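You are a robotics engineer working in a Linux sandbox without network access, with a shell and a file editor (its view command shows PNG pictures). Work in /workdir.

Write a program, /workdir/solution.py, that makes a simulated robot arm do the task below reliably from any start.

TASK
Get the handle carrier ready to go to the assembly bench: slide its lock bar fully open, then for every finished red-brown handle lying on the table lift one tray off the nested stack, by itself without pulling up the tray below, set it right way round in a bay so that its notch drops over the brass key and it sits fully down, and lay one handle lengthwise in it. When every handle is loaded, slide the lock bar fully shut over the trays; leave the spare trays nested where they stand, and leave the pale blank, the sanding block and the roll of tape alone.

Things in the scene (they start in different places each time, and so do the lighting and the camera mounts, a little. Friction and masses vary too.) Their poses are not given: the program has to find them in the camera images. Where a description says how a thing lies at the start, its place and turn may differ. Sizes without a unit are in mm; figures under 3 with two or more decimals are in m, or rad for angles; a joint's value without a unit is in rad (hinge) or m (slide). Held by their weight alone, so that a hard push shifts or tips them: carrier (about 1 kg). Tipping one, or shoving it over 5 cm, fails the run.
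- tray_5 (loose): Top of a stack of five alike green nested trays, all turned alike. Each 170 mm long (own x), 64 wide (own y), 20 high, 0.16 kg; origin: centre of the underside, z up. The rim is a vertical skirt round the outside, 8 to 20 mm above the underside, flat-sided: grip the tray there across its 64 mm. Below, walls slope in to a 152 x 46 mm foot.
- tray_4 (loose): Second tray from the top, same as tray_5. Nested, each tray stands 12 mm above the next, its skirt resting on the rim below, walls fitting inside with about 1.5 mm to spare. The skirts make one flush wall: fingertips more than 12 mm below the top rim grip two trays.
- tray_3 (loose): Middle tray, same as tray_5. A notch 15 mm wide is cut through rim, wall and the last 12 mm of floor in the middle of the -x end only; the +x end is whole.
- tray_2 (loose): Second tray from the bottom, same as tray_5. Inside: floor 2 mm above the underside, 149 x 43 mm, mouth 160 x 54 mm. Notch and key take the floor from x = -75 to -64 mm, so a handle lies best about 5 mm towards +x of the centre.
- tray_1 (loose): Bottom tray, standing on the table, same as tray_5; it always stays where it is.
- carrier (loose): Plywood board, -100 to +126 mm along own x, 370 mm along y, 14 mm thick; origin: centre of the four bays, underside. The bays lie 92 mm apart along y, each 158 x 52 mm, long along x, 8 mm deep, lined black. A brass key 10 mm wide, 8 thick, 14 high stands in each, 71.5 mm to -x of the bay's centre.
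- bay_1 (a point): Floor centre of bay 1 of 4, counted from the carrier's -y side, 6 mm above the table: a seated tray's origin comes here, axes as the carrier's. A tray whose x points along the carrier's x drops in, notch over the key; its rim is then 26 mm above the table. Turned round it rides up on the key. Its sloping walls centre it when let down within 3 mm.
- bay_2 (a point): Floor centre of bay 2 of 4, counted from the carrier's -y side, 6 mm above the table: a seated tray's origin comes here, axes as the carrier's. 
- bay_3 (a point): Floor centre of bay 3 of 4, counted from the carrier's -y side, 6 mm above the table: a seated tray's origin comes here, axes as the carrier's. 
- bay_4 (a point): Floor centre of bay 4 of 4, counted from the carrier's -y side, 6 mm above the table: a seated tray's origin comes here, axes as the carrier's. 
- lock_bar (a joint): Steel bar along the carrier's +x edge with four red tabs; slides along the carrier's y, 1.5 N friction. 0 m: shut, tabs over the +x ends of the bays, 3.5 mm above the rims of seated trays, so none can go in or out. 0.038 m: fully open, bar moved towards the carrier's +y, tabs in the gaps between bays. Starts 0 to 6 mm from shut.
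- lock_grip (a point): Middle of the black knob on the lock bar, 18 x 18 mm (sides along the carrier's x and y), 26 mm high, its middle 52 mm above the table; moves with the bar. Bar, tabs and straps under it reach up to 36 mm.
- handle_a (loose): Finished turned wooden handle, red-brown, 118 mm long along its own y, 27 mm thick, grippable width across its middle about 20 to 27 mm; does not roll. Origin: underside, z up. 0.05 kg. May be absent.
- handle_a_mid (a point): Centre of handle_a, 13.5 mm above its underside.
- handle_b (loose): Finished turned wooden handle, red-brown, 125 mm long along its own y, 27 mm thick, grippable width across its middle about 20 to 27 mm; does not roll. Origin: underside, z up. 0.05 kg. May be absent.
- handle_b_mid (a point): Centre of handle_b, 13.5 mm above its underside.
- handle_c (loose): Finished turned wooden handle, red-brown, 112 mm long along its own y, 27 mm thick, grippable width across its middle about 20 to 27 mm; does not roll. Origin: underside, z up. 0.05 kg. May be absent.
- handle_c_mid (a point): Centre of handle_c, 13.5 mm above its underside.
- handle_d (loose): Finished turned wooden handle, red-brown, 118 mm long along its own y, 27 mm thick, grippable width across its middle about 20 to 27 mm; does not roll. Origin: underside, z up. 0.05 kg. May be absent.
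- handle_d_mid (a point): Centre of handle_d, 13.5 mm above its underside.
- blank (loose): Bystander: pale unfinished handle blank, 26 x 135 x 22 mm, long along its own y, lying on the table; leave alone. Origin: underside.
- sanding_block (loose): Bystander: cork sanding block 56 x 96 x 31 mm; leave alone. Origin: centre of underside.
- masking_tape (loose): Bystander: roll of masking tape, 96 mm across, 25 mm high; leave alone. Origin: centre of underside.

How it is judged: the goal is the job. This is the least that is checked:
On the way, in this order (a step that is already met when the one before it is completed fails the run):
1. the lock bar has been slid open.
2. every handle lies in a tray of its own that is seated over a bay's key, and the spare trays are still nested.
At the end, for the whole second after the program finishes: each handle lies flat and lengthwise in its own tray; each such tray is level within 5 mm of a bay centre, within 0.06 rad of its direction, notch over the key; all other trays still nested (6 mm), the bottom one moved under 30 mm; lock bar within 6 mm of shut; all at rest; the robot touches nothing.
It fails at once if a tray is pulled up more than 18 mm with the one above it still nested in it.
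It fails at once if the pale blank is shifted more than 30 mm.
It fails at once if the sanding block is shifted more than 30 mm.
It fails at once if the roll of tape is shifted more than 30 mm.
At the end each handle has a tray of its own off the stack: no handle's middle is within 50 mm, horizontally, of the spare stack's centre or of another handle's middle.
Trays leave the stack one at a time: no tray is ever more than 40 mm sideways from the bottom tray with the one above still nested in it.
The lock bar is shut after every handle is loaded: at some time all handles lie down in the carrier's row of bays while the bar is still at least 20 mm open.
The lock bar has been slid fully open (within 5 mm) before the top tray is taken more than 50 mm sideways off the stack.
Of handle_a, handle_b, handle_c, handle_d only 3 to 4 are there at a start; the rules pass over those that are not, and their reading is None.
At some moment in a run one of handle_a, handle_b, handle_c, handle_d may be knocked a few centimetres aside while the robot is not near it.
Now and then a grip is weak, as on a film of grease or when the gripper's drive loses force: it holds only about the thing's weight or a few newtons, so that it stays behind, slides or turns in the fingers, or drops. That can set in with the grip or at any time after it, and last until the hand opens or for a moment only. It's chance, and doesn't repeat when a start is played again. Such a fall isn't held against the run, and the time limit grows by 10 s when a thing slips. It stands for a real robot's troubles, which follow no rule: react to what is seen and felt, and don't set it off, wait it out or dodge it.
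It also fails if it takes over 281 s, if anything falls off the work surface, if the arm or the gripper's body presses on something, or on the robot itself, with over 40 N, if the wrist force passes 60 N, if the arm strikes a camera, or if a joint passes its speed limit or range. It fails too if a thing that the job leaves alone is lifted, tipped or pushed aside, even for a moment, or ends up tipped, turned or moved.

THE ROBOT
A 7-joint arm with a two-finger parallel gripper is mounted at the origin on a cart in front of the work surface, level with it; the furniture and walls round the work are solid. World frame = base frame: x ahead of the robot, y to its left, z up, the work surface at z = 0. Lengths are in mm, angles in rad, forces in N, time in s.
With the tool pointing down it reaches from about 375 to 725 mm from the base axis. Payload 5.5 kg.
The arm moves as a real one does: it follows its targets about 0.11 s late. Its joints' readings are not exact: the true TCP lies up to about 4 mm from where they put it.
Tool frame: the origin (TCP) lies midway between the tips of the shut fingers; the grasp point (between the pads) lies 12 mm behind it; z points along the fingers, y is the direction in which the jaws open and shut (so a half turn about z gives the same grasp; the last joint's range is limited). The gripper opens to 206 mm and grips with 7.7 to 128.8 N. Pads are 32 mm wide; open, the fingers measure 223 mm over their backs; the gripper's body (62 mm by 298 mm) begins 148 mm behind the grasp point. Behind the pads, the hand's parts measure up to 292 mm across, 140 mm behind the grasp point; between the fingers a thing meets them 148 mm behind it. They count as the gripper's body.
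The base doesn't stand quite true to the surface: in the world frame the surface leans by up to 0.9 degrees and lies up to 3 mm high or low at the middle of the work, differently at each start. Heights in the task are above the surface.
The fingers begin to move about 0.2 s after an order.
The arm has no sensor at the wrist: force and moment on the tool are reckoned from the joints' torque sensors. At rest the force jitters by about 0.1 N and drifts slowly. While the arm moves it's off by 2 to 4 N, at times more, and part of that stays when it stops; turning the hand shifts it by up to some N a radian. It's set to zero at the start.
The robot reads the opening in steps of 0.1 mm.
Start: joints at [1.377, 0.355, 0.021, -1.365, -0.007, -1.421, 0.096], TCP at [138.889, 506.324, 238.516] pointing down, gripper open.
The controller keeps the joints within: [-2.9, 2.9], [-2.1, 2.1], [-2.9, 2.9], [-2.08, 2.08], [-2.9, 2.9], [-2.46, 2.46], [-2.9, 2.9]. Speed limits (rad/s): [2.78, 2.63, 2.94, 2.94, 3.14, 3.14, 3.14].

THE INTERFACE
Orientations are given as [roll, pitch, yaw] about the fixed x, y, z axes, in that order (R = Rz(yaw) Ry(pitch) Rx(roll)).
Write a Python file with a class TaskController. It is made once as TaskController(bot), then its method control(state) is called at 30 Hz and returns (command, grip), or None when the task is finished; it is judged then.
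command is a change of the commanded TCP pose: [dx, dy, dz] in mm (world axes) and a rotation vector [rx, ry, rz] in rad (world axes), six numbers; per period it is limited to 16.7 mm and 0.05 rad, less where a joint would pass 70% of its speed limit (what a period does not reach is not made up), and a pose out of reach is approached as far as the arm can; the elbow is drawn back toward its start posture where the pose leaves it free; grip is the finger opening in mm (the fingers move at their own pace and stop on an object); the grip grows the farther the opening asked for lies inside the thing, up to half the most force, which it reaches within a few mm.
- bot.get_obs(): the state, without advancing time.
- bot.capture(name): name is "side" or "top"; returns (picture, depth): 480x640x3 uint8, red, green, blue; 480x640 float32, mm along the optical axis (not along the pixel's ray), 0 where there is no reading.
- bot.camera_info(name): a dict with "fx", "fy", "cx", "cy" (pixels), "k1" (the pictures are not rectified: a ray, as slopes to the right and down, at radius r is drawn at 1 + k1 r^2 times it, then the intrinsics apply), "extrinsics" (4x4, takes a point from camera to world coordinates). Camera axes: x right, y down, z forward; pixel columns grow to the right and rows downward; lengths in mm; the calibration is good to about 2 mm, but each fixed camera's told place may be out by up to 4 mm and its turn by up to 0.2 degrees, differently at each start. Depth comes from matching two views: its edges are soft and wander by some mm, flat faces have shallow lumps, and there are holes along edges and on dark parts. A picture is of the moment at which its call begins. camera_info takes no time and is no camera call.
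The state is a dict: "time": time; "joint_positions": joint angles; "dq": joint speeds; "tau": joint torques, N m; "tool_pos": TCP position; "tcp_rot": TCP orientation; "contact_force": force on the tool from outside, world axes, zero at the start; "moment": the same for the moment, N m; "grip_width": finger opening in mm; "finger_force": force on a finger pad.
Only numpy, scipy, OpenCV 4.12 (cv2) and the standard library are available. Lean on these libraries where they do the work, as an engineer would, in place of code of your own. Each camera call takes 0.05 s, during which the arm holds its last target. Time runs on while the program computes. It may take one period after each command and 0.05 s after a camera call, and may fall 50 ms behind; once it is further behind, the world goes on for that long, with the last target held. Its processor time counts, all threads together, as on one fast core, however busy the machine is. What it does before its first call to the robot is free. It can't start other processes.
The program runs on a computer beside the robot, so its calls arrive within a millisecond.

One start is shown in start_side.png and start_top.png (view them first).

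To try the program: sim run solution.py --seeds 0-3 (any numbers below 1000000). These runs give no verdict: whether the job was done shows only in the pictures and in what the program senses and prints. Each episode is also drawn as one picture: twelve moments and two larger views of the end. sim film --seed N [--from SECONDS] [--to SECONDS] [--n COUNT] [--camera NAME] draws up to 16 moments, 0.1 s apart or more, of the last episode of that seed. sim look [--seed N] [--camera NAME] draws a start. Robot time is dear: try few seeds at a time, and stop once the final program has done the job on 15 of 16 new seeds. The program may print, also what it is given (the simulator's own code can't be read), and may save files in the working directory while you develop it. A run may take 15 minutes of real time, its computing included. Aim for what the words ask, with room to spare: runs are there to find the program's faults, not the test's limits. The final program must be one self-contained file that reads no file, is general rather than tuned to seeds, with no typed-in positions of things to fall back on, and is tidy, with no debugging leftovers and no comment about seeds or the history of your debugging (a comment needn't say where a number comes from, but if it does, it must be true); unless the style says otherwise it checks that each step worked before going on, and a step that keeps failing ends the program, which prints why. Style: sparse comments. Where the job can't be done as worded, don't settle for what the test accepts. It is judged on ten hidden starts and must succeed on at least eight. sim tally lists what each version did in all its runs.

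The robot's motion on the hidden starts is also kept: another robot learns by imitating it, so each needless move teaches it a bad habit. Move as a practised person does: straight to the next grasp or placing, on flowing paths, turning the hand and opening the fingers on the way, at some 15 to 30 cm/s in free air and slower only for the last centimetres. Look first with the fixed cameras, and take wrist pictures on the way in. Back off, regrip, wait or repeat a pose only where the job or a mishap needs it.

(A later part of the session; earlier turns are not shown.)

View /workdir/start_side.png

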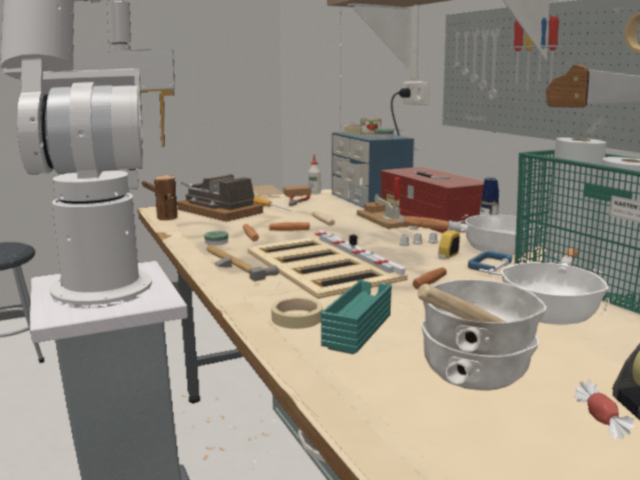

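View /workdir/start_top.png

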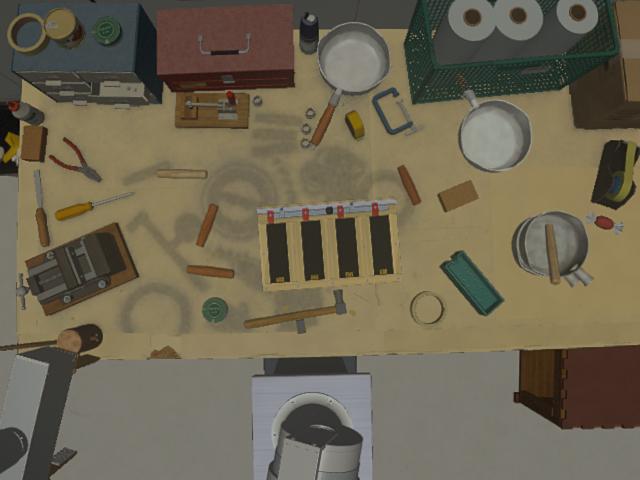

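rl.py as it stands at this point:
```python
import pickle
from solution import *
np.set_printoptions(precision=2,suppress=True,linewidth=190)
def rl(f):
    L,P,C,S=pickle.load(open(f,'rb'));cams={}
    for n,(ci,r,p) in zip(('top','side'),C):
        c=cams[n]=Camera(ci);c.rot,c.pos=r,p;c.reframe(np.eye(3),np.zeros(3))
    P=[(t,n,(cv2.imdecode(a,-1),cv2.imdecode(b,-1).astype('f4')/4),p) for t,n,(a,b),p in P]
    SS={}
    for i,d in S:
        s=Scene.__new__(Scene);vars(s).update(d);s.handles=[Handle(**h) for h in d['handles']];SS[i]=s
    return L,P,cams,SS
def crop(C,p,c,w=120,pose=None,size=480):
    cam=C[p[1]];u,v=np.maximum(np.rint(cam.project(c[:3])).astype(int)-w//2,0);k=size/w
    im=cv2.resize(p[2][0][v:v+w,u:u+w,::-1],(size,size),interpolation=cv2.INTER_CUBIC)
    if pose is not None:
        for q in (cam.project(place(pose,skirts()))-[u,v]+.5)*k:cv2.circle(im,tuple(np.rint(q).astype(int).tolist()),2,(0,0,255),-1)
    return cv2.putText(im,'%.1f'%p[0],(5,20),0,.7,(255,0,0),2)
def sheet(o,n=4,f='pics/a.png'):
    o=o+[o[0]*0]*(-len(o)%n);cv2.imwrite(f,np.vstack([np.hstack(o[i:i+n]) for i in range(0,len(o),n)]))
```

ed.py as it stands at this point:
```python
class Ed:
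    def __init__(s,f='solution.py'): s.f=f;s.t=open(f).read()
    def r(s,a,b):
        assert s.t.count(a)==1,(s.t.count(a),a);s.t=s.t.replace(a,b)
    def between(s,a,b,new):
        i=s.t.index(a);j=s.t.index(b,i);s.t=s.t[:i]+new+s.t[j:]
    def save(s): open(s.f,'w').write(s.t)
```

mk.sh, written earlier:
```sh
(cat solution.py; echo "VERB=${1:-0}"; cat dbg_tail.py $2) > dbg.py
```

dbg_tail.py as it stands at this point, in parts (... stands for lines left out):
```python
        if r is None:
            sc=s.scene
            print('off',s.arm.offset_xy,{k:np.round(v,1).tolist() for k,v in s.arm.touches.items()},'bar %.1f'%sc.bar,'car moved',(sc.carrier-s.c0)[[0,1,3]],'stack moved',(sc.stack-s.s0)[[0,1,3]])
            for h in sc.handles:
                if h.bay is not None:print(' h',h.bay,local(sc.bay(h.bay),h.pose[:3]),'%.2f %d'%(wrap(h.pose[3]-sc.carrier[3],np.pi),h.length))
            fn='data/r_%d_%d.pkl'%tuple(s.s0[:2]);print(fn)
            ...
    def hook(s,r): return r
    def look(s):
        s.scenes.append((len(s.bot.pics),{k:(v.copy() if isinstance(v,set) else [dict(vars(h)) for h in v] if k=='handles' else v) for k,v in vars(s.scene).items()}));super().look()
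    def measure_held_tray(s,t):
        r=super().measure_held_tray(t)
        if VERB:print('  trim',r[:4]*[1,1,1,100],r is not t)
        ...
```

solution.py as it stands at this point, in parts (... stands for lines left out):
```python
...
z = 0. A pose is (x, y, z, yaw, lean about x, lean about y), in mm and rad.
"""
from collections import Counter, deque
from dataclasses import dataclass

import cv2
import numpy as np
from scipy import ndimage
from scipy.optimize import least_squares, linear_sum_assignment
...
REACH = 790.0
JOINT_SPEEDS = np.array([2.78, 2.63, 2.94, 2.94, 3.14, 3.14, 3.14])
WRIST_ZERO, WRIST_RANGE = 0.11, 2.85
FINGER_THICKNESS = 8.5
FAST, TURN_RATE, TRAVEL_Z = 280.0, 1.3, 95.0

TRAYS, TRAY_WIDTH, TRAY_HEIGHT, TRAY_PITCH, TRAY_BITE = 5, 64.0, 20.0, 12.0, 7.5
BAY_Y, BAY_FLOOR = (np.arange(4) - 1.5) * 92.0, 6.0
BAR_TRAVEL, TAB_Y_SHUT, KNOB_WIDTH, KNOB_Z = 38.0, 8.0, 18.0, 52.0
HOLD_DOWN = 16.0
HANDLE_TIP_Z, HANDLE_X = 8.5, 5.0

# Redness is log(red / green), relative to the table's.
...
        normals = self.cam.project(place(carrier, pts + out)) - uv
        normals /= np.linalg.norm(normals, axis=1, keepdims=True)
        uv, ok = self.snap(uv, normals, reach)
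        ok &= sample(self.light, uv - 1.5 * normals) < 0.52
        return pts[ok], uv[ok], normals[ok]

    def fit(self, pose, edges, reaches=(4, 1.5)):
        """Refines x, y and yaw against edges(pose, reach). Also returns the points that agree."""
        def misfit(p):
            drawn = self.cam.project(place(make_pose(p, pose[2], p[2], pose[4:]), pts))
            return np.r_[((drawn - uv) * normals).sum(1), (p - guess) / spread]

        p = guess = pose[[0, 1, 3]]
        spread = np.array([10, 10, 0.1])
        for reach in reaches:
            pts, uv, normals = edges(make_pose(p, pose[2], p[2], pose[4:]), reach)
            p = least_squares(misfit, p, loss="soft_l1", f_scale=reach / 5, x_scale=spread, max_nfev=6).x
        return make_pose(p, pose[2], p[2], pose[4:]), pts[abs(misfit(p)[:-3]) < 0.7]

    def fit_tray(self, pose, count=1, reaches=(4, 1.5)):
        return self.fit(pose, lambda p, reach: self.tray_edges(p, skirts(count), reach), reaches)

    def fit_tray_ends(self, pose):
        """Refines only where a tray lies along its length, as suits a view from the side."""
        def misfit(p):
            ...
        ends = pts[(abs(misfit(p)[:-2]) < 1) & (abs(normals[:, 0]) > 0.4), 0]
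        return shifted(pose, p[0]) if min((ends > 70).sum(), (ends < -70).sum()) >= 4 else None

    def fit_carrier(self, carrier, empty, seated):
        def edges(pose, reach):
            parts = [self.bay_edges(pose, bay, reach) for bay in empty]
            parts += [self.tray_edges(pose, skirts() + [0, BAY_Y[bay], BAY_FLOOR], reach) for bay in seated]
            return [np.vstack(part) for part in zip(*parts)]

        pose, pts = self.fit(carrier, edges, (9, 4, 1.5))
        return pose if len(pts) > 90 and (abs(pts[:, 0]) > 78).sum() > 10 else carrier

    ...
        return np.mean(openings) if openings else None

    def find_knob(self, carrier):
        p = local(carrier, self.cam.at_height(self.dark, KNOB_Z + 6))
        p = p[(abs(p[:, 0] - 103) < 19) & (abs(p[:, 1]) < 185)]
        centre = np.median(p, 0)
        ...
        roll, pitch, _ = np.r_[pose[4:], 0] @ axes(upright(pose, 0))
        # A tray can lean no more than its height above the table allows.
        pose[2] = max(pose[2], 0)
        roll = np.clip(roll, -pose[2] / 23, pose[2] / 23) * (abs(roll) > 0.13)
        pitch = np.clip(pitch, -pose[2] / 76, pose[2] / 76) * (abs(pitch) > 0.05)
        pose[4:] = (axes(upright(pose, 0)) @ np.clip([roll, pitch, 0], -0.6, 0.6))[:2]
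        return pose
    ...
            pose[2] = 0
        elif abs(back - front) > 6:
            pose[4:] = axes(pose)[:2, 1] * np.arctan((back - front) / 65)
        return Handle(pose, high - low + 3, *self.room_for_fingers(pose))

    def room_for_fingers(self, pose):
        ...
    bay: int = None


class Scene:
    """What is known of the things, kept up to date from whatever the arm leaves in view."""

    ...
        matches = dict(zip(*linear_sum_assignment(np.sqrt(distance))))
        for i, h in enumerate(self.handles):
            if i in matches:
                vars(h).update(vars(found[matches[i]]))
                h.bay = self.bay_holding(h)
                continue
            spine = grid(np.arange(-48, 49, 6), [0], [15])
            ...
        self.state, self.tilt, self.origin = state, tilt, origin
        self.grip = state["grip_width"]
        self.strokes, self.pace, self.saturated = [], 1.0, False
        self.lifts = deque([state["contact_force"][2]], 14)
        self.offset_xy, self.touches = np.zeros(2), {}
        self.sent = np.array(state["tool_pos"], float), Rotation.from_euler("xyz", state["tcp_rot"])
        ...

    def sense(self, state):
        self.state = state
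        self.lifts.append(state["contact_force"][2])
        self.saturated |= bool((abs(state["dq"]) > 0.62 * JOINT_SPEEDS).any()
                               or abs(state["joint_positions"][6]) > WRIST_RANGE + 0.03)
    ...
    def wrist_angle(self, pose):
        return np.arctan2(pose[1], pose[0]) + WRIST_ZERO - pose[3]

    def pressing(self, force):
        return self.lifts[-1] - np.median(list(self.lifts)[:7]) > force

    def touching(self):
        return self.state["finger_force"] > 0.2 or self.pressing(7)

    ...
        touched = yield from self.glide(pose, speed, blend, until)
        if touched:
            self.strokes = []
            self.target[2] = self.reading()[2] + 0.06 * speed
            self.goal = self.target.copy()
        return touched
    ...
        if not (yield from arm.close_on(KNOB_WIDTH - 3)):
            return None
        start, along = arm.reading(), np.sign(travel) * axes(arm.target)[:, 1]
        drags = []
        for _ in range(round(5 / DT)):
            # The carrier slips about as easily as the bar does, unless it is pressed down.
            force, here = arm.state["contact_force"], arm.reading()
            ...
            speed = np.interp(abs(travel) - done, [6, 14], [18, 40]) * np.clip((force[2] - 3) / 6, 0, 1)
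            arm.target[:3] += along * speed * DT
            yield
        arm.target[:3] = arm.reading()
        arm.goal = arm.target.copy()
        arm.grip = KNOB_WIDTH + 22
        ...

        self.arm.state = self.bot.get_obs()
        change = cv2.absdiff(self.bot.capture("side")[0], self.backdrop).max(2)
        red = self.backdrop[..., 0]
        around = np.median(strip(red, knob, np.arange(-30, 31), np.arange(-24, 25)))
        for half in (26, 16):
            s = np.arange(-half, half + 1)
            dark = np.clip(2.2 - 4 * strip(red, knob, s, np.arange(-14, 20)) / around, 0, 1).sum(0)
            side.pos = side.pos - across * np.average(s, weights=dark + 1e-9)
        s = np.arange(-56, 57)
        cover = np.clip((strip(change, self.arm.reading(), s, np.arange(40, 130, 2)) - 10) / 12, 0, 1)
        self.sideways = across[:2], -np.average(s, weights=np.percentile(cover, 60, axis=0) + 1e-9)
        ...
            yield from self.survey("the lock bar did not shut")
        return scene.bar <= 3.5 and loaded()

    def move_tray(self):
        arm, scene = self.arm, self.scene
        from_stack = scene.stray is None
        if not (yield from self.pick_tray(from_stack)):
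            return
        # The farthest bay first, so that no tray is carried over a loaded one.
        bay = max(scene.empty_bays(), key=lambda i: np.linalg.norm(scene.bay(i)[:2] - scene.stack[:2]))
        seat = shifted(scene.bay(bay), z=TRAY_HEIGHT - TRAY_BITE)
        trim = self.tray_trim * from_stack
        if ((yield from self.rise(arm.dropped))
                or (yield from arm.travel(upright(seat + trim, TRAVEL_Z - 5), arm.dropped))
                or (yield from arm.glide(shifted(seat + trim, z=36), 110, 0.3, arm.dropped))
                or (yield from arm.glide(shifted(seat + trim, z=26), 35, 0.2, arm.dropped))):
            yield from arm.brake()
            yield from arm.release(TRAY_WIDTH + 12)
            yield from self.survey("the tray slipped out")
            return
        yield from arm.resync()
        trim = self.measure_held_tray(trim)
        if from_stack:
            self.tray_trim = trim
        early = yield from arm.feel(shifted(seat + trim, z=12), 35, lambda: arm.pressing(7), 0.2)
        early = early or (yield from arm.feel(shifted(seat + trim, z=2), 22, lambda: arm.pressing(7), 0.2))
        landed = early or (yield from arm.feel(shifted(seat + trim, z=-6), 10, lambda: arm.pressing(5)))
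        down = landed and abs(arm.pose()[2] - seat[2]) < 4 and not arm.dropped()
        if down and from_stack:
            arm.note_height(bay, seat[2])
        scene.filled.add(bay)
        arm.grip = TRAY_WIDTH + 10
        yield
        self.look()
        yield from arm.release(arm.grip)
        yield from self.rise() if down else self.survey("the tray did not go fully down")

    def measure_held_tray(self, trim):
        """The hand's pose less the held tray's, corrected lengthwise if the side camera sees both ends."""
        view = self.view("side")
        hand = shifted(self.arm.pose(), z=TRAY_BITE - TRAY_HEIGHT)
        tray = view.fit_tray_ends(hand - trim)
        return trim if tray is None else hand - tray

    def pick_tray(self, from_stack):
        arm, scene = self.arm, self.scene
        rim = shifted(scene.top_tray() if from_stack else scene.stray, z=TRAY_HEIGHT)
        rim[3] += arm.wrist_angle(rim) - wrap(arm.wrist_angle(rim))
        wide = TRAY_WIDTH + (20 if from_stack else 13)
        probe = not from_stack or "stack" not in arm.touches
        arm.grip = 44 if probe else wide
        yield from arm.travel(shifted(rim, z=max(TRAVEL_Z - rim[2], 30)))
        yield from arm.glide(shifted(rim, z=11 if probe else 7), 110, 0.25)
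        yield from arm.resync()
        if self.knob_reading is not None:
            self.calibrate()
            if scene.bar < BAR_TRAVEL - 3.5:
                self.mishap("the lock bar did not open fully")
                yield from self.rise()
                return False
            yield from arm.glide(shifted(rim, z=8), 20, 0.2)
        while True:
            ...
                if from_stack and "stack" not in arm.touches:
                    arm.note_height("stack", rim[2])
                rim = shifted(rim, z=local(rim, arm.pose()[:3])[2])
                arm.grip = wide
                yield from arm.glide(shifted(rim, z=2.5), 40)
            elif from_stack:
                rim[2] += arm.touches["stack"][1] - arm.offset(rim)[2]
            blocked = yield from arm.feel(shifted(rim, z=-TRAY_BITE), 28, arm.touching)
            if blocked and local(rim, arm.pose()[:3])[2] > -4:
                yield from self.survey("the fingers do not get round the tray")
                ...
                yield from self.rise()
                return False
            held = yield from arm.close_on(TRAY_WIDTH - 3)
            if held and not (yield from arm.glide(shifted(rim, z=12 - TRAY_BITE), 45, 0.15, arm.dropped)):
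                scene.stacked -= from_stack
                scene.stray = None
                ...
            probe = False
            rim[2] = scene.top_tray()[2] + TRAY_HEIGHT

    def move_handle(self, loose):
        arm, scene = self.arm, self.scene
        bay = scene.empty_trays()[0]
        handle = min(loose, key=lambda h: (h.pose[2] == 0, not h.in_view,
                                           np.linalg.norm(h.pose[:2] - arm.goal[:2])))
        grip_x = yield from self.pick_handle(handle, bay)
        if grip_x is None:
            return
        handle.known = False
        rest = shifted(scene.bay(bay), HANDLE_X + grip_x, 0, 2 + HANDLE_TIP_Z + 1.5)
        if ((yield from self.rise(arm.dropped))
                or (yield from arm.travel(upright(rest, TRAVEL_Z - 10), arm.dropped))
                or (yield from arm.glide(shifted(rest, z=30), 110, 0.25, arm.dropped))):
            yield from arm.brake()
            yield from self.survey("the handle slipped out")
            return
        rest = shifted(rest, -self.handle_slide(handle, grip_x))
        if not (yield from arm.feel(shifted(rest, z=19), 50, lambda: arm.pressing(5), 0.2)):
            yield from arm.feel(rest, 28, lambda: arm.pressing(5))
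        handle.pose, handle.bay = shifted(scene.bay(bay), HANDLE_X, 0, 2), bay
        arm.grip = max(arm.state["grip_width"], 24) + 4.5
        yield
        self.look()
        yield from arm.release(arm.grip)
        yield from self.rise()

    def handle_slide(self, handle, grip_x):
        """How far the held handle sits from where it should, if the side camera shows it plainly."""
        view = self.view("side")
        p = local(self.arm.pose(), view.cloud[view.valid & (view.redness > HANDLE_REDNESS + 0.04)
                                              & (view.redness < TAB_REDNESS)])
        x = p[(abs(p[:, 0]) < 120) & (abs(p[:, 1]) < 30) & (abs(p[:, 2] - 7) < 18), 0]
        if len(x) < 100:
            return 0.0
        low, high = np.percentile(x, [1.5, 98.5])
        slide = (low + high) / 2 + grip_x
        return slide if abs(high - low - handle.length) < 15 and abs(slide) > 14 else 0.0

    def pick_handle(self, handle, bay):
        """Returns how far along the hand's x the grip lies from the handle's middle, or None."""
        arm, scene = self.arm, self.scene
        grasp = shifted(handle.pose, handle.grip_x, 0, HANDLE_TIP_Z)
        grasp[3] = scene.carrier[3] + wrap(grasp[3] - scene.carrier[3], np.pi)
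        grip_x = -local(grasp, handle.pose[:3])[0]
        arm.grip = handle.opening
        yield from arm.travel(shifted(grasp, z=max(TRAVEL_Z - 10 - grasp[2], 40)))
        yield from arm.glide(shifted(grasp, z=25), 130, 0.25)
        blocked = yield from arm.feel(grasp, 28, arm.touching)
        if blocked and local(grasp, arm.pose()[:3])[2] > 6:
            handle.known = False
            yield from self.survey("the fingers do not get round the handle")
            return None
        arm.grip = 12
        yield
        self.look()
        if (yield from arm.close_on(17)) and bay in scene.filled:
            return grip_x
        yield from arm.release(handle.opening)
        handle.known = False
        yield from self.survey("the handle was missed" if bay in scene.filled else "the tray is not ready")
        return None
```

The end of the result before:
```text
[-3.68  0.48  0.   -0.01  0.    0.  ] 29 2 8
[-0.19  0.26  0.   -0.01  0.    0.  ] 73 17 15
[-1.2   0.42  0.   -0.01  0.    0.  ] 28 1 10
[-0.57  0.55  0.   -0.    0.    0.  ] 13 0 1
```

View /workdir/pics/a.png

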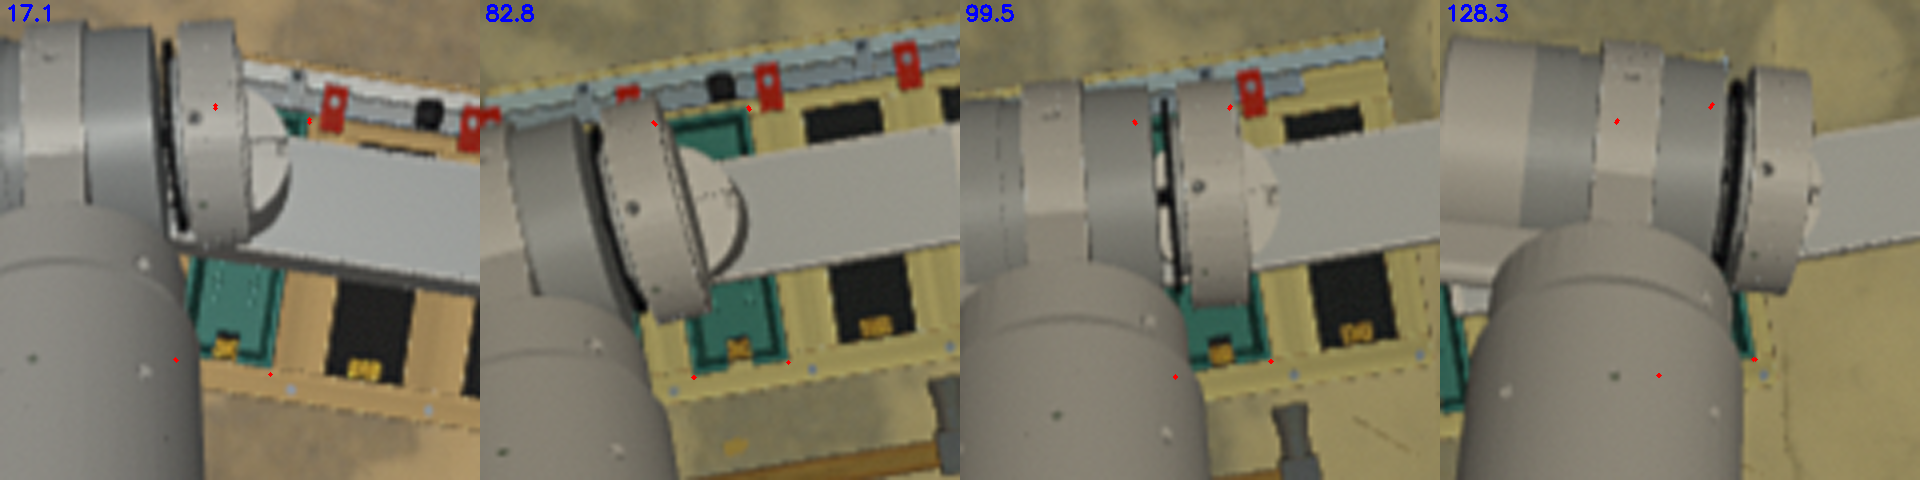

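```bash
cd /workdir; python3 - <<'E'
from rl import *
o=[]
L,P,C,S=rl('data/r_374_-384.pkl')
for i in S:
  if 49<P[i][0]<70:
    o.append(crop(C,P[i],[535,320,10],80));v=View(C['top'],*P[i][2]);print(P[i][0],[(h.pose,h.grip_x,h.opening) for h in v.find_handles(S[i].clutter)])
L,P,C,S=rl('data/r_401_-348.pkl')
for i in S:
  if min(abs(P[i][0]-np.array([18.6,26.2,35,41.5,47.5,57.7,102.1])))<.2:
    v=View(C['top'],*P[i][2]);sc=S[i];sc.update(v);print(P[i][0],sc.stray);o.append(crop(C,P[i],[455,140 if P[i][0]<99 else 0,10],100,sc.stray))
sheet(o)
E
```

View /workdir/pics/a.png

```text
50.5667 [(array([ 583.76, -389.57,    0.  ,    1.5 ,    0.  ,    0.  ]), 0, 56)]
54.0833 [(array([ 583.75, -389.52,    0.  ,    1.5 ,    0.  ,    0.  ]), 0, 56), (array([554.14, 305.48,   0.  ,   1.27,   0.  ,   0.  ]), -24, 38), (array([525.73, 335.53,   0.  ,   1.12,   0.  ,   0.  ]), 0, 38)]
62.2167 [(array([ 583.77, -389.57,    0.  ,    1.5 ,    0.  ,    0.  ]), 0, 56), (array([525.89, 335.54,   0.  ,   1.12,   0.  ,   0.  ]), 0, 38)]
68.1333 [(array([ 583.73, -389.57,    0.  ,    1.5 ,    0.  ,    0.  ]), 0, 56), (array([553.59, 305.57,   0.  ,   1.28,   0.  ,   0.  ]), -24, 38), (array([525.92, 335.98,   0.  ,   1.12,   0.  ,   0.  ]), 0, 38)]
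the tray in bay 4 is not seated
18.5667 [458.01 145.09  21.4    0.1   -0.42  -0.04]
26.1667 [456.49 148.97  17.84   0.2    0.     0.  ]
the tray in bay 4 is not seated
35.05 [452.43 150.66  18.06   0.18  -0.01   0.06]
41.5 [448.67 138.95  14.06   0.28   0.     0.  ]
47.4833 [449.76 120.53  13.2    0.4    0.     0.  ]
57.6833 [444.6  129.59  13.27   0.54   0.     0.  ]
the tray in bay 2 is not seated
102.1333 [483.26 -14.65   9.35   0.14   0.     0.  ]
```

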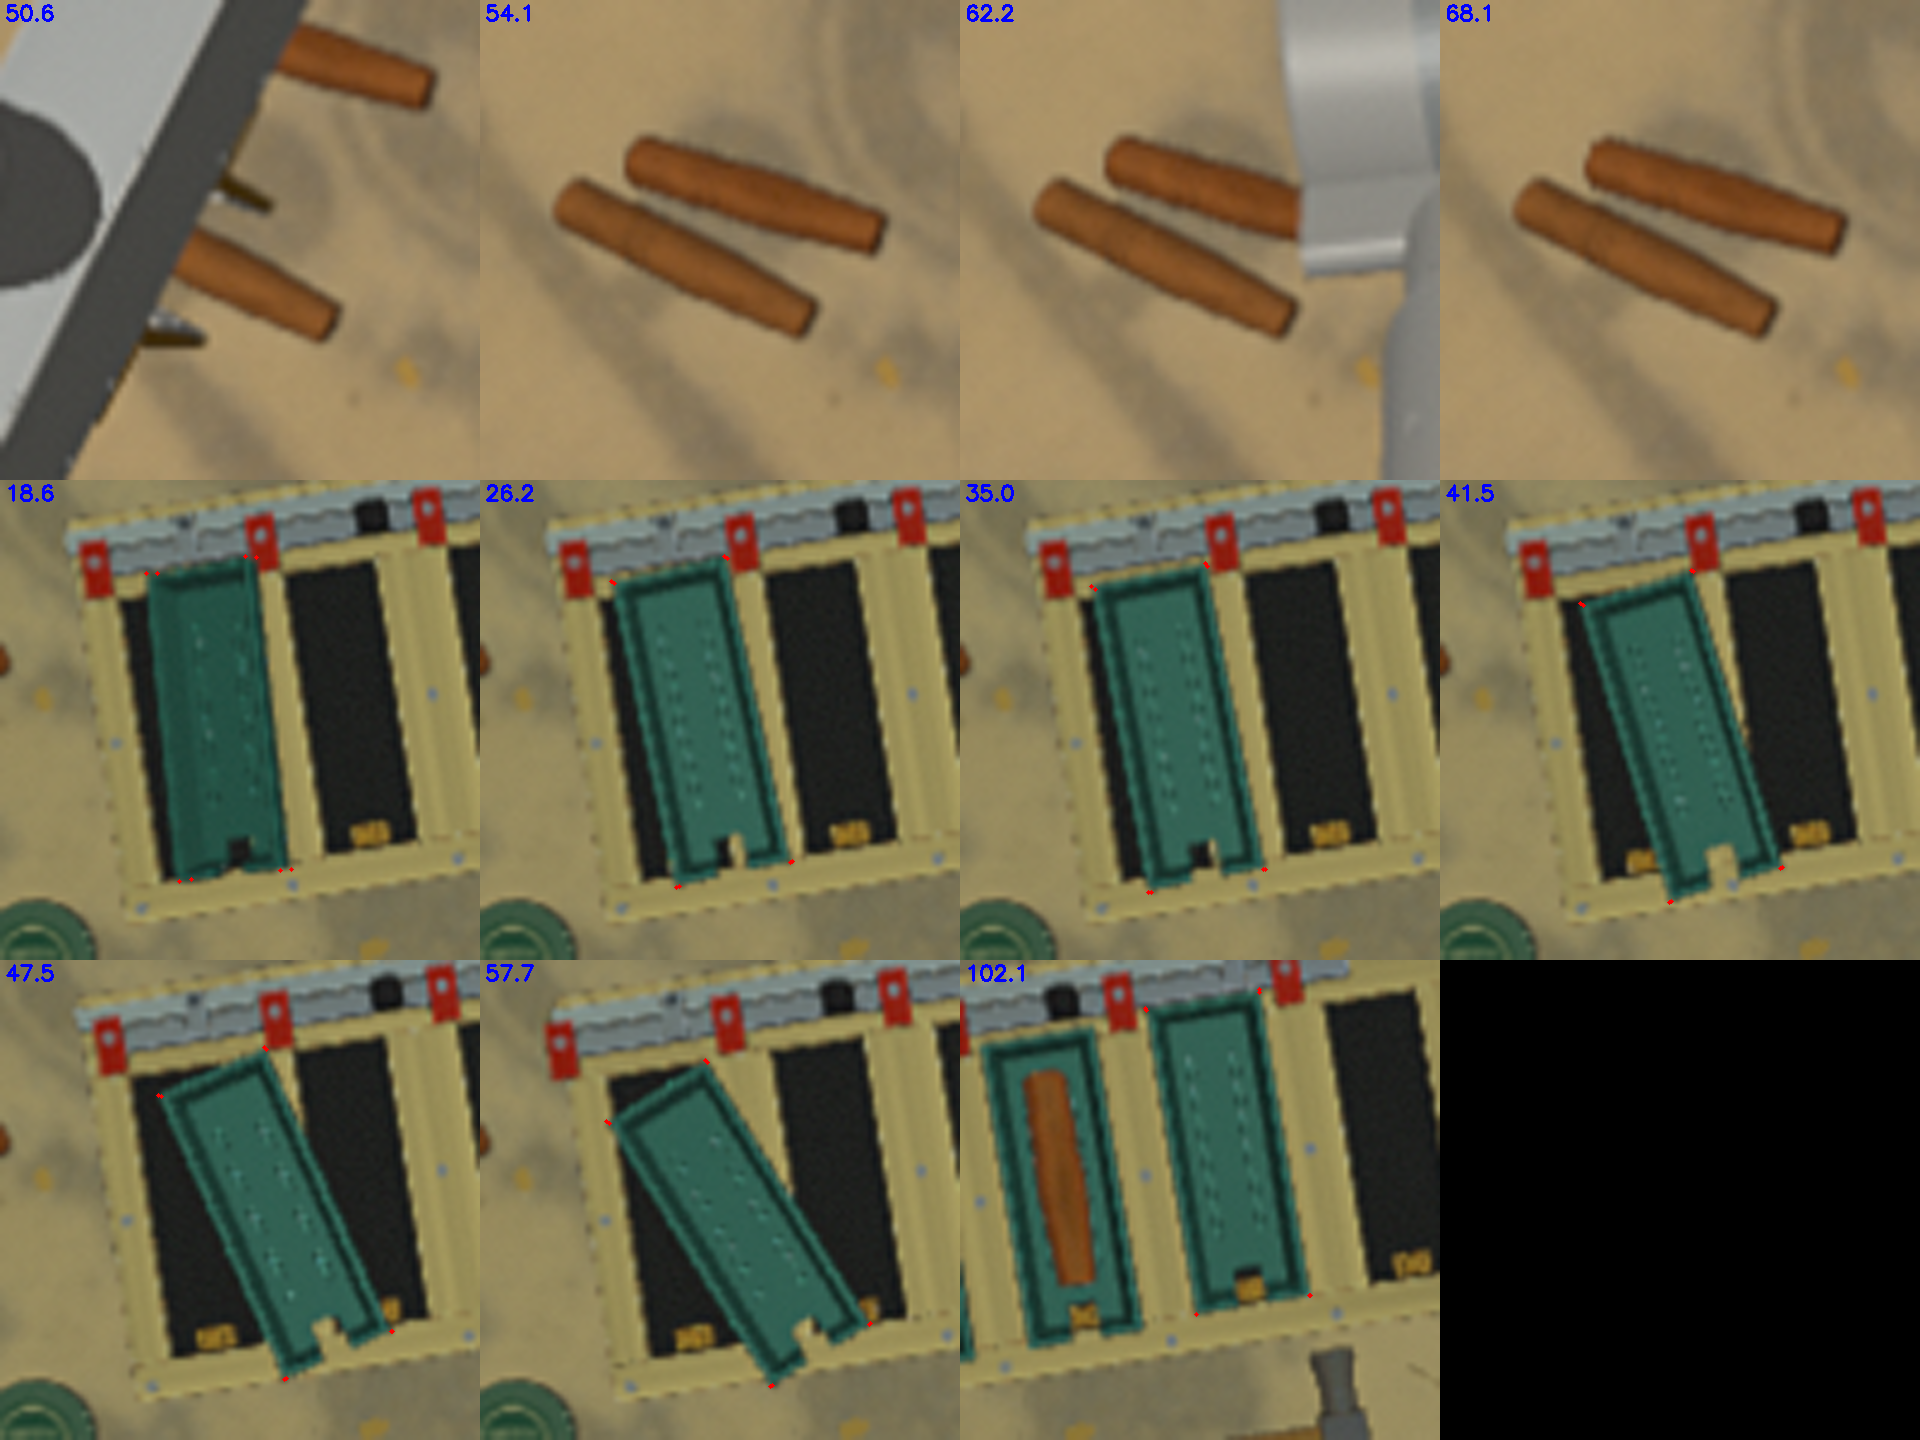

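```bash
cd /workdir; python3 - <<'E'
from ed import Ed
e=Ed()
e.between("    def fit_tray_ends","    def fit_carrier","")
e.r("self.fit(carrier, edges, (9, 4, 1.5))","self.fit(carrier, edges, (14, 5, 1.5))")
e.r("        ok &= sample(self.light, uv - 1.5 * normals) < 0.52\n","        ok &= np.maximum(*(sample(self.light, uv - inside * normals) for inside in (1.5, 4))) < 0.52\n")
e.r("self.dark, KNOB_Z + 6)","self.dark, KNOB_Z - 2)")
e.r("def fit(self, pose, edges, reaches=(4, 1.5)):","def fit(self, pose, edges, reaches, turn=0.1):")
e.r("np.array([10, 10, 0.1])","np.array([10, 10, turn])")
e.r("reaches=(4, 1.5)):\n        return self.fit(pose, lambda p, reach: self.tray_edges(p, skirts(count), reach), reaches)","reaches=(4, 1.5), turn=0.1):\n        return self.fit(pose, lambda p, reach: self.tray_edges(p, skirts(count), reach), reaches, turn)")
e.r("(abs(roll) > 0.13)","(abs(roll) > 0.1)")
e.r("(abs(pitch) > 0.05)","(abs(pitch) > 0.035)")
e.between("        return Handle(pose, high","class Scene",'''        return Handle(pose, high - low + 4, self)

    @cached_property
    def obstacles(self):
        """Heights, with the handles' outlines taken from colour, which is sharper than depth."""
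        level = cv2.medianBlur(np.where(self.valid & ~self.hidden, self.height, 0).astype(np.float32), 3)
        red = self.redness > HANDLE_REDNESS
        return np.where(red, np.maximum(level, 24), np.where(grow(red, 5) & ~self.green, 0, level))


class Grasp(NamedTuple):
    """The hand's place in a handle's frame (x along the handle), and how wide it opens."""
    x: float
    y: float
    opening: float
    by_ends: bool = False

    def tip_z(self):
        # Held by its ends, the handle goes into the tray with one finger above the key.
        return HANDLE_TIP_Z + 3.5 * self.by_ends


@dataclass(eq=False)
class Handle:
    pose: np.ndarray
    length: float
    view: View
    known: bool = True
    in_view: bool = True
    bay: int = None
    blocked: tuple = ()

    def cost(self, grasp):
        along, out = np.arange(-18, 19, 3), grasp.opening / 2 + np.linspace(-2, FINGER_THICKNESS + 2.5, 6)
        over = 0
        for s in (-1, 1):
            spot = grid(s * out, along, [0]) if grasp.by_ends else grid(along, s * out, [0])
            pts = place(self.pose, spot + [grasp.x, grasp.y, grasp.tip_z()])
            over = max(over, np.percentile(self.view.obstacles[self.view.pixels(pts + 6 * UP)] - pts[:, 2], 96))
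        awkward = 7 if grasp.by_ends else 0.1 * (abs(grasp.x) + 56 - grasp.opening)
        return over + awkward + 8 * self.blocked.count(grasp)

    def best_grasp(self):
        if self.cost(Grasp(0, 0, 56)) < 1:
            return Grasp(0, 0, 56)
        grasps = [Grasp(x, 0, opening) for x in (0, -14, 14, -28, 28, -40, 40) for opening in (56, 46, 37)]
        return min(grasps + [Grasp(0, y, self.length + 20, True) for y in (0, -6, 6)], key=self.cost)


''')
e.r("from dataclasses import dataclass\n","from dataclasses import dataclass\nfrom functools import cached_property\nfrom typing import NamedTuple\n")
e.r('''                vars(h).update(vars(found[matches[i]]))
''','''                seen = found[matches[i]]
                h.pose, h.length, h.view, h.known, h.in_view = seen.pose, seen.length, view, True, True
''')
e.r("self.reading()[2] + 0.06 * speed","self.reading()[2] + 1.5")
e.between("        drags = []\n","        arm.target[:3] = arm.reading()",'''        arm.target[2] = start[2]
        speed = 0.0
        for _ in range(round(6 / DT)):
            # The carrier slips about as easily as the bar does, unless it is pressed down.
            force, here = arm.state["contact_force"][2], arm.reading()
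            to_go = abs(travel) + 1 - (here - start) @ along
            if to_go < 0 or arm.dropped():
                break
            wanted = np.interp(to_go, [4, 14], [15, 45]) * (force > HOLD_DOWN / 2)
            speed += np.clip(wanted - speed, -15, 8)
            arm.target[:3] += along * speed * DT + UP * np.clip(0.011 * (force - HOLD_DOWN), -0.3, 0.6)
            yield
''')
e.r("HOLD_DOWN = 16.0","HOLD_DOWN = 18.0")
e.between("        red = self.backdrop","        s = np.arange(-56",'''        s = np.arange(-32, 33)
        red = strip(self.backdrop[..., 0], knob, s, s)
        spots = [s[np.array(px)].mean(1) for px in blobs(red < 0.75 * red.min() + 0.25 * np.median(red), 120)]
        high, aside = min(spots, key=np.linalg.norm, default=(0, 0))
        side.pos = side.pos - aside * across - high * UP
''')
e.between("    def move_tray","    def pick_tray",'''    def move_tray(self):
        arm, scene = self.arm, self.scene
        from_stack = scene.stray is None
        bite = TRAY_BITE if from_stack else TRAY_BITE + 2
        if not (yield from self.pick_tray(from_stack, bite)):
            return
        # The farthest bay first, so that no tray is carried over a loaded one.
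        bay = max(scene.empty_bays(), key=lambda i: np.linalg.norm(scene.bay(i)[:2] - scene.stack[:2]))
        seat = shifted(scene.bay(bay), z=TRAY_HEIGHT - bite)
        trim = self.tray_trim * from_stack
        if ((yield from self.rise(arm.dropped))
                or (yield from arm.travel(upright(seat + trim, TRAVEL_Z - 5), arm.dropped))
                or (yield from arm.glide(shifted(seat + trim, z=36), 110, 0.3, arm.dropped))
                or (yield from arm.glide(shifted(seat + trim, z=26), 35, 0.2, arm.dropped))):
            yield from arm.brake()
            yield from arm.release(TRAY_WIDTH + 12)
            yield from self.survey("the tray slipped out")
            return
        yield from arm.resync()
        trim = self.measure_held_tray(trim, bite)
        if from_stack and np.linalg.norm(trim) < 8:
            self.tray_trim = trim
        down = yield from self.seat_tray(seat + trim)
        if down and from_stack:
            arm.note_height(bay, seat[2])
        scene.filled.add(bay)
        arm.grip = TRAY_WIDTH + 10
        yield
        self.look()
        yield from arm.release(arm.grip)
        yield from self.rise() if down else self.survey("the tray did not go fully down")

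    def measure_held_tray(self, trim, bite):
        """The hand's pose less the held tray's, measured anew if the top camera sees a corner of it."""
        view = self.view("top")
        hand = shifted(self.arm.pose(), z=bite - TRAY_HEIGHT)
        tray, pts = view.fit_tray(hand - trim, 1, (5, 2, 1.5), 0.003)
        return hand - tray if min((abs(pts[:, 0]) > 84).sum(), (abs(pts[:, 1]) > 31).sum()) >= 5 else trim

    def seat_tray(self, seat):
        """Lowers the tray; if an end catches on the bay's edge, shifts away from that end."""
        arm = self.arm
        if (yield from arm.feel(shifted(seat, z=10), 35, lambda: arm.pressing(7), 0.2)):
            return False
        for _ in range(3):
            if not (yield from arm.feel(shifted(seat, z=-8), 13, lambda: arm.pressing(5))) or arm.dropped():
                return False
            high, lever = arm.pose()[2] - seat[2], arm.lever()
            if high < 3.5 or abs(lever) < 40:
                return high < 3.5
            print("an end of the tray catches")
            seat = shifted(seat, -3 * np.sign(lever))
            yield from arm.glide(shifted(seat, z=high + 3), 15)
            yield from arm.wait(0.3)
        return False

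''')
e.r('''        self.lifts = deque([state["contact_force"][2]], 14)''','''        self.loads = deque([np.zeros(6)], 14)''')
e.r('''self.lifts.append(state["contact_force"][2])''','''self.loads.append(np.r_[state["contact_force"], state["moment"]])''')
e.between("    def pressing","    def touching",'''    def new_load(self):
        return self.loads[-1] - np.median(list(self.loads)[:7], 0)

    def pressing(self, force):
        return self.new_load()[2] > force

    def lever(self):
        """Where along the hand's x a new upward push acts."""
        force, moment = self.new_load().reshape(2, 3) @ axes(self.target)
        return -(1000 * moment[1] + MOMENT_HEIGHT * force[0]) / max(force[2], 1)

''')
e.r("FINGER_THICKNESS = 8.5","FINGER_THICKNESS, MOMENT_HEIGHT = 8.5, 310.0")
e.r("def pick_tray(self, from_stack):","def pick_tray(self, from_stack, bite):")
e.r("TRAY_WIDTH + (20 if from_stack else 13)","TRAY_WIDTH + 20")
e.r('''                arm.grip = wide
                yield from arm.glide(shifted(rim, z=2.5), 40)
''','''                yield from arm.glide(shifted(rim, z=4 if from_stack else 7), 50, 0.25)
                yield from arm.release(wide)
''')
e.r("shifted(rim, z=-TRAY_BITE), 28, arm.touching","shifted(rim, z=-bite), 28 if from_stack else 14, arm.touching")
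e.r("z=12 - TRAY_BITE","z=12 - bite")
i=e.t.index("    def move_handle")
e.t=e.t[:i]+'''    def move_handle(self, loose):
        arm, scene = self.arm, self.scene
        bay = scene.empty_trays()[0]
        grasps = {h: h.best_grasp() for h in loose}
        handle = min(loose, key=lambda h: (h.pose[2] == 0, h.cost(grasps[h]) // 4, not h.in_view,
                                           np.linalg.norm(h.pose[:2] - arm.goal[:2])))
        grasp = grasps[handle]
        # Either end of the handle may go first: take the way that turns the hand less.
        turn = np.pi / 2 * grasp.by_ends
        hand = shifted(handle.pose, grasp.x, grasp.y, grasp.tip_z())
        hand[3] = scene.carrier[3] + wrap(hand[3] - scene.carrier[3], np.pi)
        turn *= np.sign(arm.wrist_angle(hand))
        hand[3] += turn
        held_at = local(hand, handle.pose[:3])
        if not (yield from self.pick_handle(handle, grasp, hand, bay)):
            return
        bed = shifted(scene.bay(bay), HANDLE_X - 2 * grasp.by_ends, 0, 2)
        rest = shifted(make_pose(bed, bed[2] + 1.5, bed[3] + turn), *-held_at)
        if ((yield from self.rise(arm.dropped))
                or (yield from arm.travel(upright(rest, TRAVEL_Z - 10), arm.dropped))
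                or (yield from arm.glide(shifted(rest, z=30), 110, 0.25, arm.dropped))):
            yield from arm.brake()
            yield from self.survey("the handle slipped out")
            return
        if not grasp.by_ends:
            rest = shifted(rest, -self.handle_slide(handle, held_at[0]))
        for z, speed, blend in ((20, 50, 0.2), (6, 25, 0.2), (0, 15, 0)):
            if (yield from arm.feel(shifted(rest, z=z), speed, lambda: arm.pressing(5), blend)):
                break
        handle.pose, handle.bay = bed, bay
        arm.grip = max(arm.state["grip_width"], 24) + 4.5
        yield
        self.look()
        yield from arm.release(arm.grip)
        yield from self.rise()

    def handle_slide(self, handle, expected):
        """How far the held handle has slid lengthwise, if the side camera shows it plainly."""
        view = self.view("side")
        red = view.valid & (view.redness > HANDLE_REDNESS + 0.04) & (view.redness < TAB_REDNESS)
        p = local(self.arm.pose(), view.cloud[red])
        x = p[(abs(p[:, 0]) < 120) & (abs(p[:, 1]) < 30) & (abs(p[:, 2] - 7) < 18), 0]
        if len(x) < 100:
            return 0.0
        low, high = np.percentile(x, [1.5, 98.5])
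        slide = (low + high) / 2 - expected
        return slide if abs(high - low - handle.length) < 15 and abs(slide) > 14 else 0.0

    def pick_handle(self, handle, grasp, hand, bay):
        arm, scene = self.arm, self.scene
        width = handle.length if grasp.by_ends else 24
        arm.grip = grasp.opening
        yield from arm.travel(shifted(hand, z=max(TRAVEL_Z - 10 - hand[2], 40)))
        yield from arm.glide(shifted(hand, z=32 - grasp.tip_z()), 130, 0.2)
        # Slowest at the height where a fingertip would land on a handle that has been moved.
        blocked = ((yield from arm.feel(shifted(hand, z=20 - grasp.tip_z()), 17, arm.touching, 0.2))
                   or (yield from arm.feel(hand, 30 if handle.pose[2] == 0 else 15, arm.touching)))
        if blocked and local(hand, arm.pose()[:3])[2] > 6:
            handle.known = False
            handle.blocked += (grasp,)
            yield from self.survey("the fingers do not get round the handle")
            return False
        arm.grip = width - 14
        yield
        self.look()
        handle.known = False
        if (yield from arm.close_on(width - 9)) and bay in scene.filled:
            return True
        yield from arm.release(grasp.opening)
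        yield from self.survey("the handle was missed" if bay in scene.filled else "the tray is not ready")
        return False
'''
e.r("= 8.5, 5.0","= 8.5, 4.5")
e.save()
e=Ed('dbg_tail.py');e.r("tray(s,t):","tray(s,t,b):");e.r("tray(t)","tray(t,b)")
e.r("    def hook(","""    def seat_tray(s,seat):
        r=yield from super().seat_tray(seat);print('  seat high %.1f lever %d'%(s.arm.pose()[2]-seat[2],s.arm.lever()),'trim',s.tray_trim[:2]);return r
    def calibrate(s):
        super().calibrate();print('  bar %.1f'%s.scene.bar,(s.scene.carrier-s.c0)[[0,1,3]])
    def hook(""")
e.r("            fn='data","            L=np.array(s.log);F=np.linalg.norm(L[:,8:11],axis=1);print('peak %.0f at %.1f'%(F.max(),L[F.argmax(),0]))\n            fn='data")
e.between("            for h in sc.handles:","            L=np","            print(' h',*[np.r_[local(sc.bay(h.bay),h.pose[:3])].round(1) for h in sc.handles if h.bay is not None])\n")
e.save()
E
sh mk.sh 0; sim run dbg.py --seeds 0-3
```

```text
seed 0: stopped at 75.04 s: the program stopped with an error, or used up its computing time (75.04 s, 0.41 s of it while the program computed)
  peaks (forces smoothed over 0.04 s; joint_speed as a share of its limit): {'wrist_N': 54.62, 'joint_speed': 0.57}
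  printed:
    Traceback (most recent call last):
      File "/workdir/dbg.py", line 1101, in control
        pickle.dump((np.array(s.log),[(t,n,(cv2.imencode('.png',r[0])[1],cv2.imencode('.png',(r[1]*4).clip(0,65000).astype('u2'))[1]),p) for t,n,r,p in s.bot.pics[:55]],[(s.bot.camera_info(n),getattr(s,n).rot,getattr(s,n).pos) for n in('top','side')],s.scenes[:45]),open(fn,'wb'));return r
        ~~~~~~~~~~~^^^^^^^^^^^^^^^^^^^^^^^^^^^^^^^^^^^^^^^^^^^^^^^^^^^^^^^^^^^^^^^^^^^^^^^^^^^^^^^^^^^^^^^^^^^^^^^^^^^^^^^^^^^^^^^^^^^^^^^^^^^^^^^^^^^^^^^^^^^^^^^^^^^^^^^^^^^^^^^^^^^^^^^^^^^^^^^^^^^^^^^^^^^^^^^^^^^^^^^^^^^^^^^^^^^^^^^^^^^^^^^^^^^^^^^^^^^^^^^^^^^^^^^^^^^^^^^^^^^^^
    OSError: [Errno 27] File too large
    0.0 n 3 stack [ 374.68 -384.65    0.      2.09] wrist -2.78 bar 3.1
    8.8   bar 37.8 [ 2.64  2.61 -0.  ]
    16.6   seat high -0.4 lever -43 trim [-2.38  0.54]
    34.6   seat high -0.3 lever -32 trim [-2.38  0.54]
    53.0   seat high -0.2 lever -19 trim [-2.38  0.54]
    65.5 the load is not yet right for shutting
    74.6 done: 3 handles loaded, lock bar shut
    74.6 off [-5.09 -0.39] {'stack': [-384.9, -4.7], 3: [29.0, -5.1], 2: [-61.8, -5.3], 1: [-152.8, -5.2]} bar 0.7 car moved [1.2  2.14 0.  ] stack moved [-0.13  0.28  0.  ]
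    74.6  h [ 4.1  0.3 -0. ] [4.  1.2 2.8] [4.8 1.6 3.9]
    74.6 peak 57 at 34.8
    74.6 data/r_374_-384.pkl
seed 1: stopped at 86.10 s: the program stopped with an error, or used up its computing time (86.1 s, 0.53 s of it while the program computed)
  peaks (forces smoothed over 0.04 s; joint_speed as a share of its limit): {'wrist_N': 42.84, 'joint_speed': 0.36}
  printed:
    Traceback (most recent call last):
      File "/workdir/dbg.py", line 1101, in control
        pickle.dump((np.array(s.log),[(t,n,(cv2.imencode('.png',r[0])[1],cv2.imencode('.png',(r[1]*4).clip(0,65000).astype('u2'))[1]),p) for t,n,r,p in s.bot.pics[:55]],[(s.bot.camera_info(n),getattr(s,n).rot,getattr(s,n).pos) for n in('top','side')],s.scenes[:45]),open(fn,'wb'));return r
        ~~~~~~~~~~~^^^^^^^^^^^^^^^^^^^^^^^^^^^^^^^^^^^^^^^^^^^^^^^^^^^^^^^^^^^^^^^^^^^^^^^^^^^^^^^^^^^^^^^^^^^^^^^^^^^^^^^^^^^^^^^^^^^^^^^^^^^^^^^^^^^^^^^^^^^^^^^^^^^^^^^^^^^^^^^^^^^^^^^^^^^^^^^^^^^^^^^^^^^^^^^^^^^^^^^^^^^^^^^^^^^^^^^^^^^^^^^^^^^^^^^^^^^^^^^^^^^^^^^^^^^^^^^^^^^^^
    OSError: [Errno 27] File too large
    0.0 n 4 stack [ 401.71 -348.9     0.     -0.43] wrist -0.17 bar 5.2
    8.1   bar 37.2 [ 0.76  7.3  -0.  ]
    15.8   seat high -0.9 lever 1 trim [-0.01 -0.28]
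    33.2   seat high -1.3 lever -12 trim [-0.22  0.38]
    51.0   seat high -0.7 lever -13 trim [-1.12  1.06]
    68.2   seat high -0.4 lever -24 trim [-1.12  1.06]
    85.6 done: 4 handles loaded, lock bar shut
    85.6 off [-0.65 -5.43] {'stack': [-354.0, -1.0], 3: [145.2, -1.9], 2: [54.7, -3.0], 1: [-36.0, -2.7], 0: [-126.6, -2.4]} bar -0.2 car moved [ 0.35  7.91 -0.  ] stack moved [-0.42 -0.23  0.  ]
    85.6  h [ 6.4 -0.2  2.5] [ 5.3 -0.6  1.7] [ 5.8 -0.4  0.9] [ 4.4 -1.   2.3]
    85.6 peak 58 at 51.0
    85.6 data/r_401_-348.pkl
seed 2: stopped at 68.97 s: the program stopped with an error, or used up its computing time (68.97 s, 0.4 s of it while the program computed)
  peaks (forces smoothed over 0.04 s; joint_speed as a share of its limit): {'wrist_N': 41.29, 'joint_speed': 0.51}
  printed:
    Traceback (most recent call last):
      File "/workdir/dbg.py", line 1101, in control
        pickle.dump((np.array(s.log),[(t,n,(cv2.imencode('.png',r[0])[1],cv2.imencode('.png',(r[1]*4).clip(0,65000).astype('u2'))[1]),p) for t,n,r,p in s.bot.pics[:55]],[(s.bot.camera_info(n),getattr(s,n).rot,getattr(s,n).pos) for n in('top','side')],s.scenes[:45]),open(fn,'wb'));return r
        ~~~~~~~~~~~^^^^^^^^^^^^^^^^^^^^^^^^^^^^^^^^^^^^^^^^^^^^^^^^^^^^^^^^^^^^^^^^^^^^^^^^^^^^^^^^^^^^^^^^^^^^^^^^^^^^^^^^^^^^^^^^^^^^^^^^^^^^^^^^^^^^^^^^^^^^^^^^^^^^^^^^^^^^^^^^^^^^^^^^^^^^^^^^^^^^^^^^^^^^^^^^^^^^^^^^^^^^^^^^^^^^^^^^^^^^^^^^^^^^^^^^^^^^^^^^^^^^^^^^^^^^^^^^^^^^^
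    OSError: [Errno 27] File too large
    0.0 n 3 stack [ 349.35 -370.98    0.      0.24] wrist -0.95 bar 3.3
    8.4   bar 37.3 [ 3.14  4.03 -0.  ]
    16.4   seat high -0.8 lever -55 trim [-1.9   0.01]
    35.3   seat high -0.8 lever -17 trim [-0.78  0.39]
    53.1   seat high -0.0 lever 5 trim [-0.78  0.39]
    68.5 done: 3 handles loaded, lock bar shut
    68.5 off [-5.89 -1.19] {'stack': [-371.4, -4.3], 3: [114.0, -5.1], 2: [23.1, -5.7], 1: [-67.7, -5.1]} bar 0.8 car moved [5.04 1.62 0.  ] stack moved [ 0.08 -0.33  0.  ]
    68.5  h [3.6 3.5 2.6] [6.7 0.4 2.5] [7.9 0.7 0.1]
    68.5 peak 41 at 66.0
    68.5 data/r_349_-370.pkl
seed 3: stopped at 70.79 s: the program stopped with an error, or used up its computing time (70.79 s, 0.41 s of it while the program computed)
  peaks (forces smoothed over 0.04 s; joint_speed as a share of its limit): {'wrist_N': 44.66, 'joint_speed': 0.27}
  printed:
    Traceback (most recent call last):
      File "/workdir/dbg.py", line 1101, in control
        pickle.dump((np.array(s.log),[(t,n,(cv2.imencode('.png',r[0])[1],cv2.imencode('.png',(r[1]*4).clip(0,65000).astype('u2'))[1]),p) for t,n,r,p in s.bot.pics[:55]],[(s.bot.camera_info(n),getattr(s,n).rot,getattr(s,n).pos) for n in('top','side')],s.scenes[:45]),open(fn,'wb'));return r
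        ~~~~~~~~~~~^^^^^^^^^^^^^^^^^^^^^^^^^^^^^^^^^^^^^^^^^^^^^^^^^^^^^^^^^^^^^^^^^^^^^^^^^^^^^^^^^^^^^^^^^^^^^^^^^^^^^^^^^^^^^^^^^^^^^^^^^^^^^^^^^^^^^^^^^^^^^^^^^^^^^^^^^^^^^^^^^^^^^^^^^^^^^^^^^^^^^^^^^^^^^^^^^^^^^^^^^^^^^^^^^^^^^^^^^^^^^^^^^^^^^^^^^^^^^^^^^^^^^^^^^^^^^^^^^^^^^
    OSError: [Errno 27] File too large
    0.0 n 3 stack [ 365.2  -282.66    0.     -0.96] wrist 0.42 bar 3.2
    8.0   bar 36.8 [-0.14  0.19  0.  ]
    14.8   seat high 0.9 lever 19 trim [2.5  0.36]
    32.9   seat high -0.4 lever 3 trim [2.7  1.33]
    36.5 the fingers do not get round the handle
    54.9   seat high -0.8 lever 13 trim [2.1  2.59]
    70.3 done: 3 handles loaded, lock bar shut
    70.3 off [-2.99  2.05] {'stack': [-279.8, 1.2], 3: [116.9, 2.1], 2: [26.1, 1.5], 1: [-64.9, 0.7]} bar -0.7 car moved [ 1.71 -0.31  0.01] stack moved [-0.71 -0.02  0.  ]
    70.3  h [ 6.2 -1.3  4.3] [-0.9  0.2  2.6] [ 2.8 -1.7  2. ]
    70.3 peak 58 at 20.0
    70.3 data/r_365_-282.pkl
seed 0 drawn, picture: /workdir/pics/film_23_0.png
seed 1 drawn, picture: /workdir/pics/film_23_1.png
seed 2 drawn, picture: /workdir/pics/film_23_2.png
seed 3 drawn, picture: /workdir/pics/film_23_3.png
4 run
```

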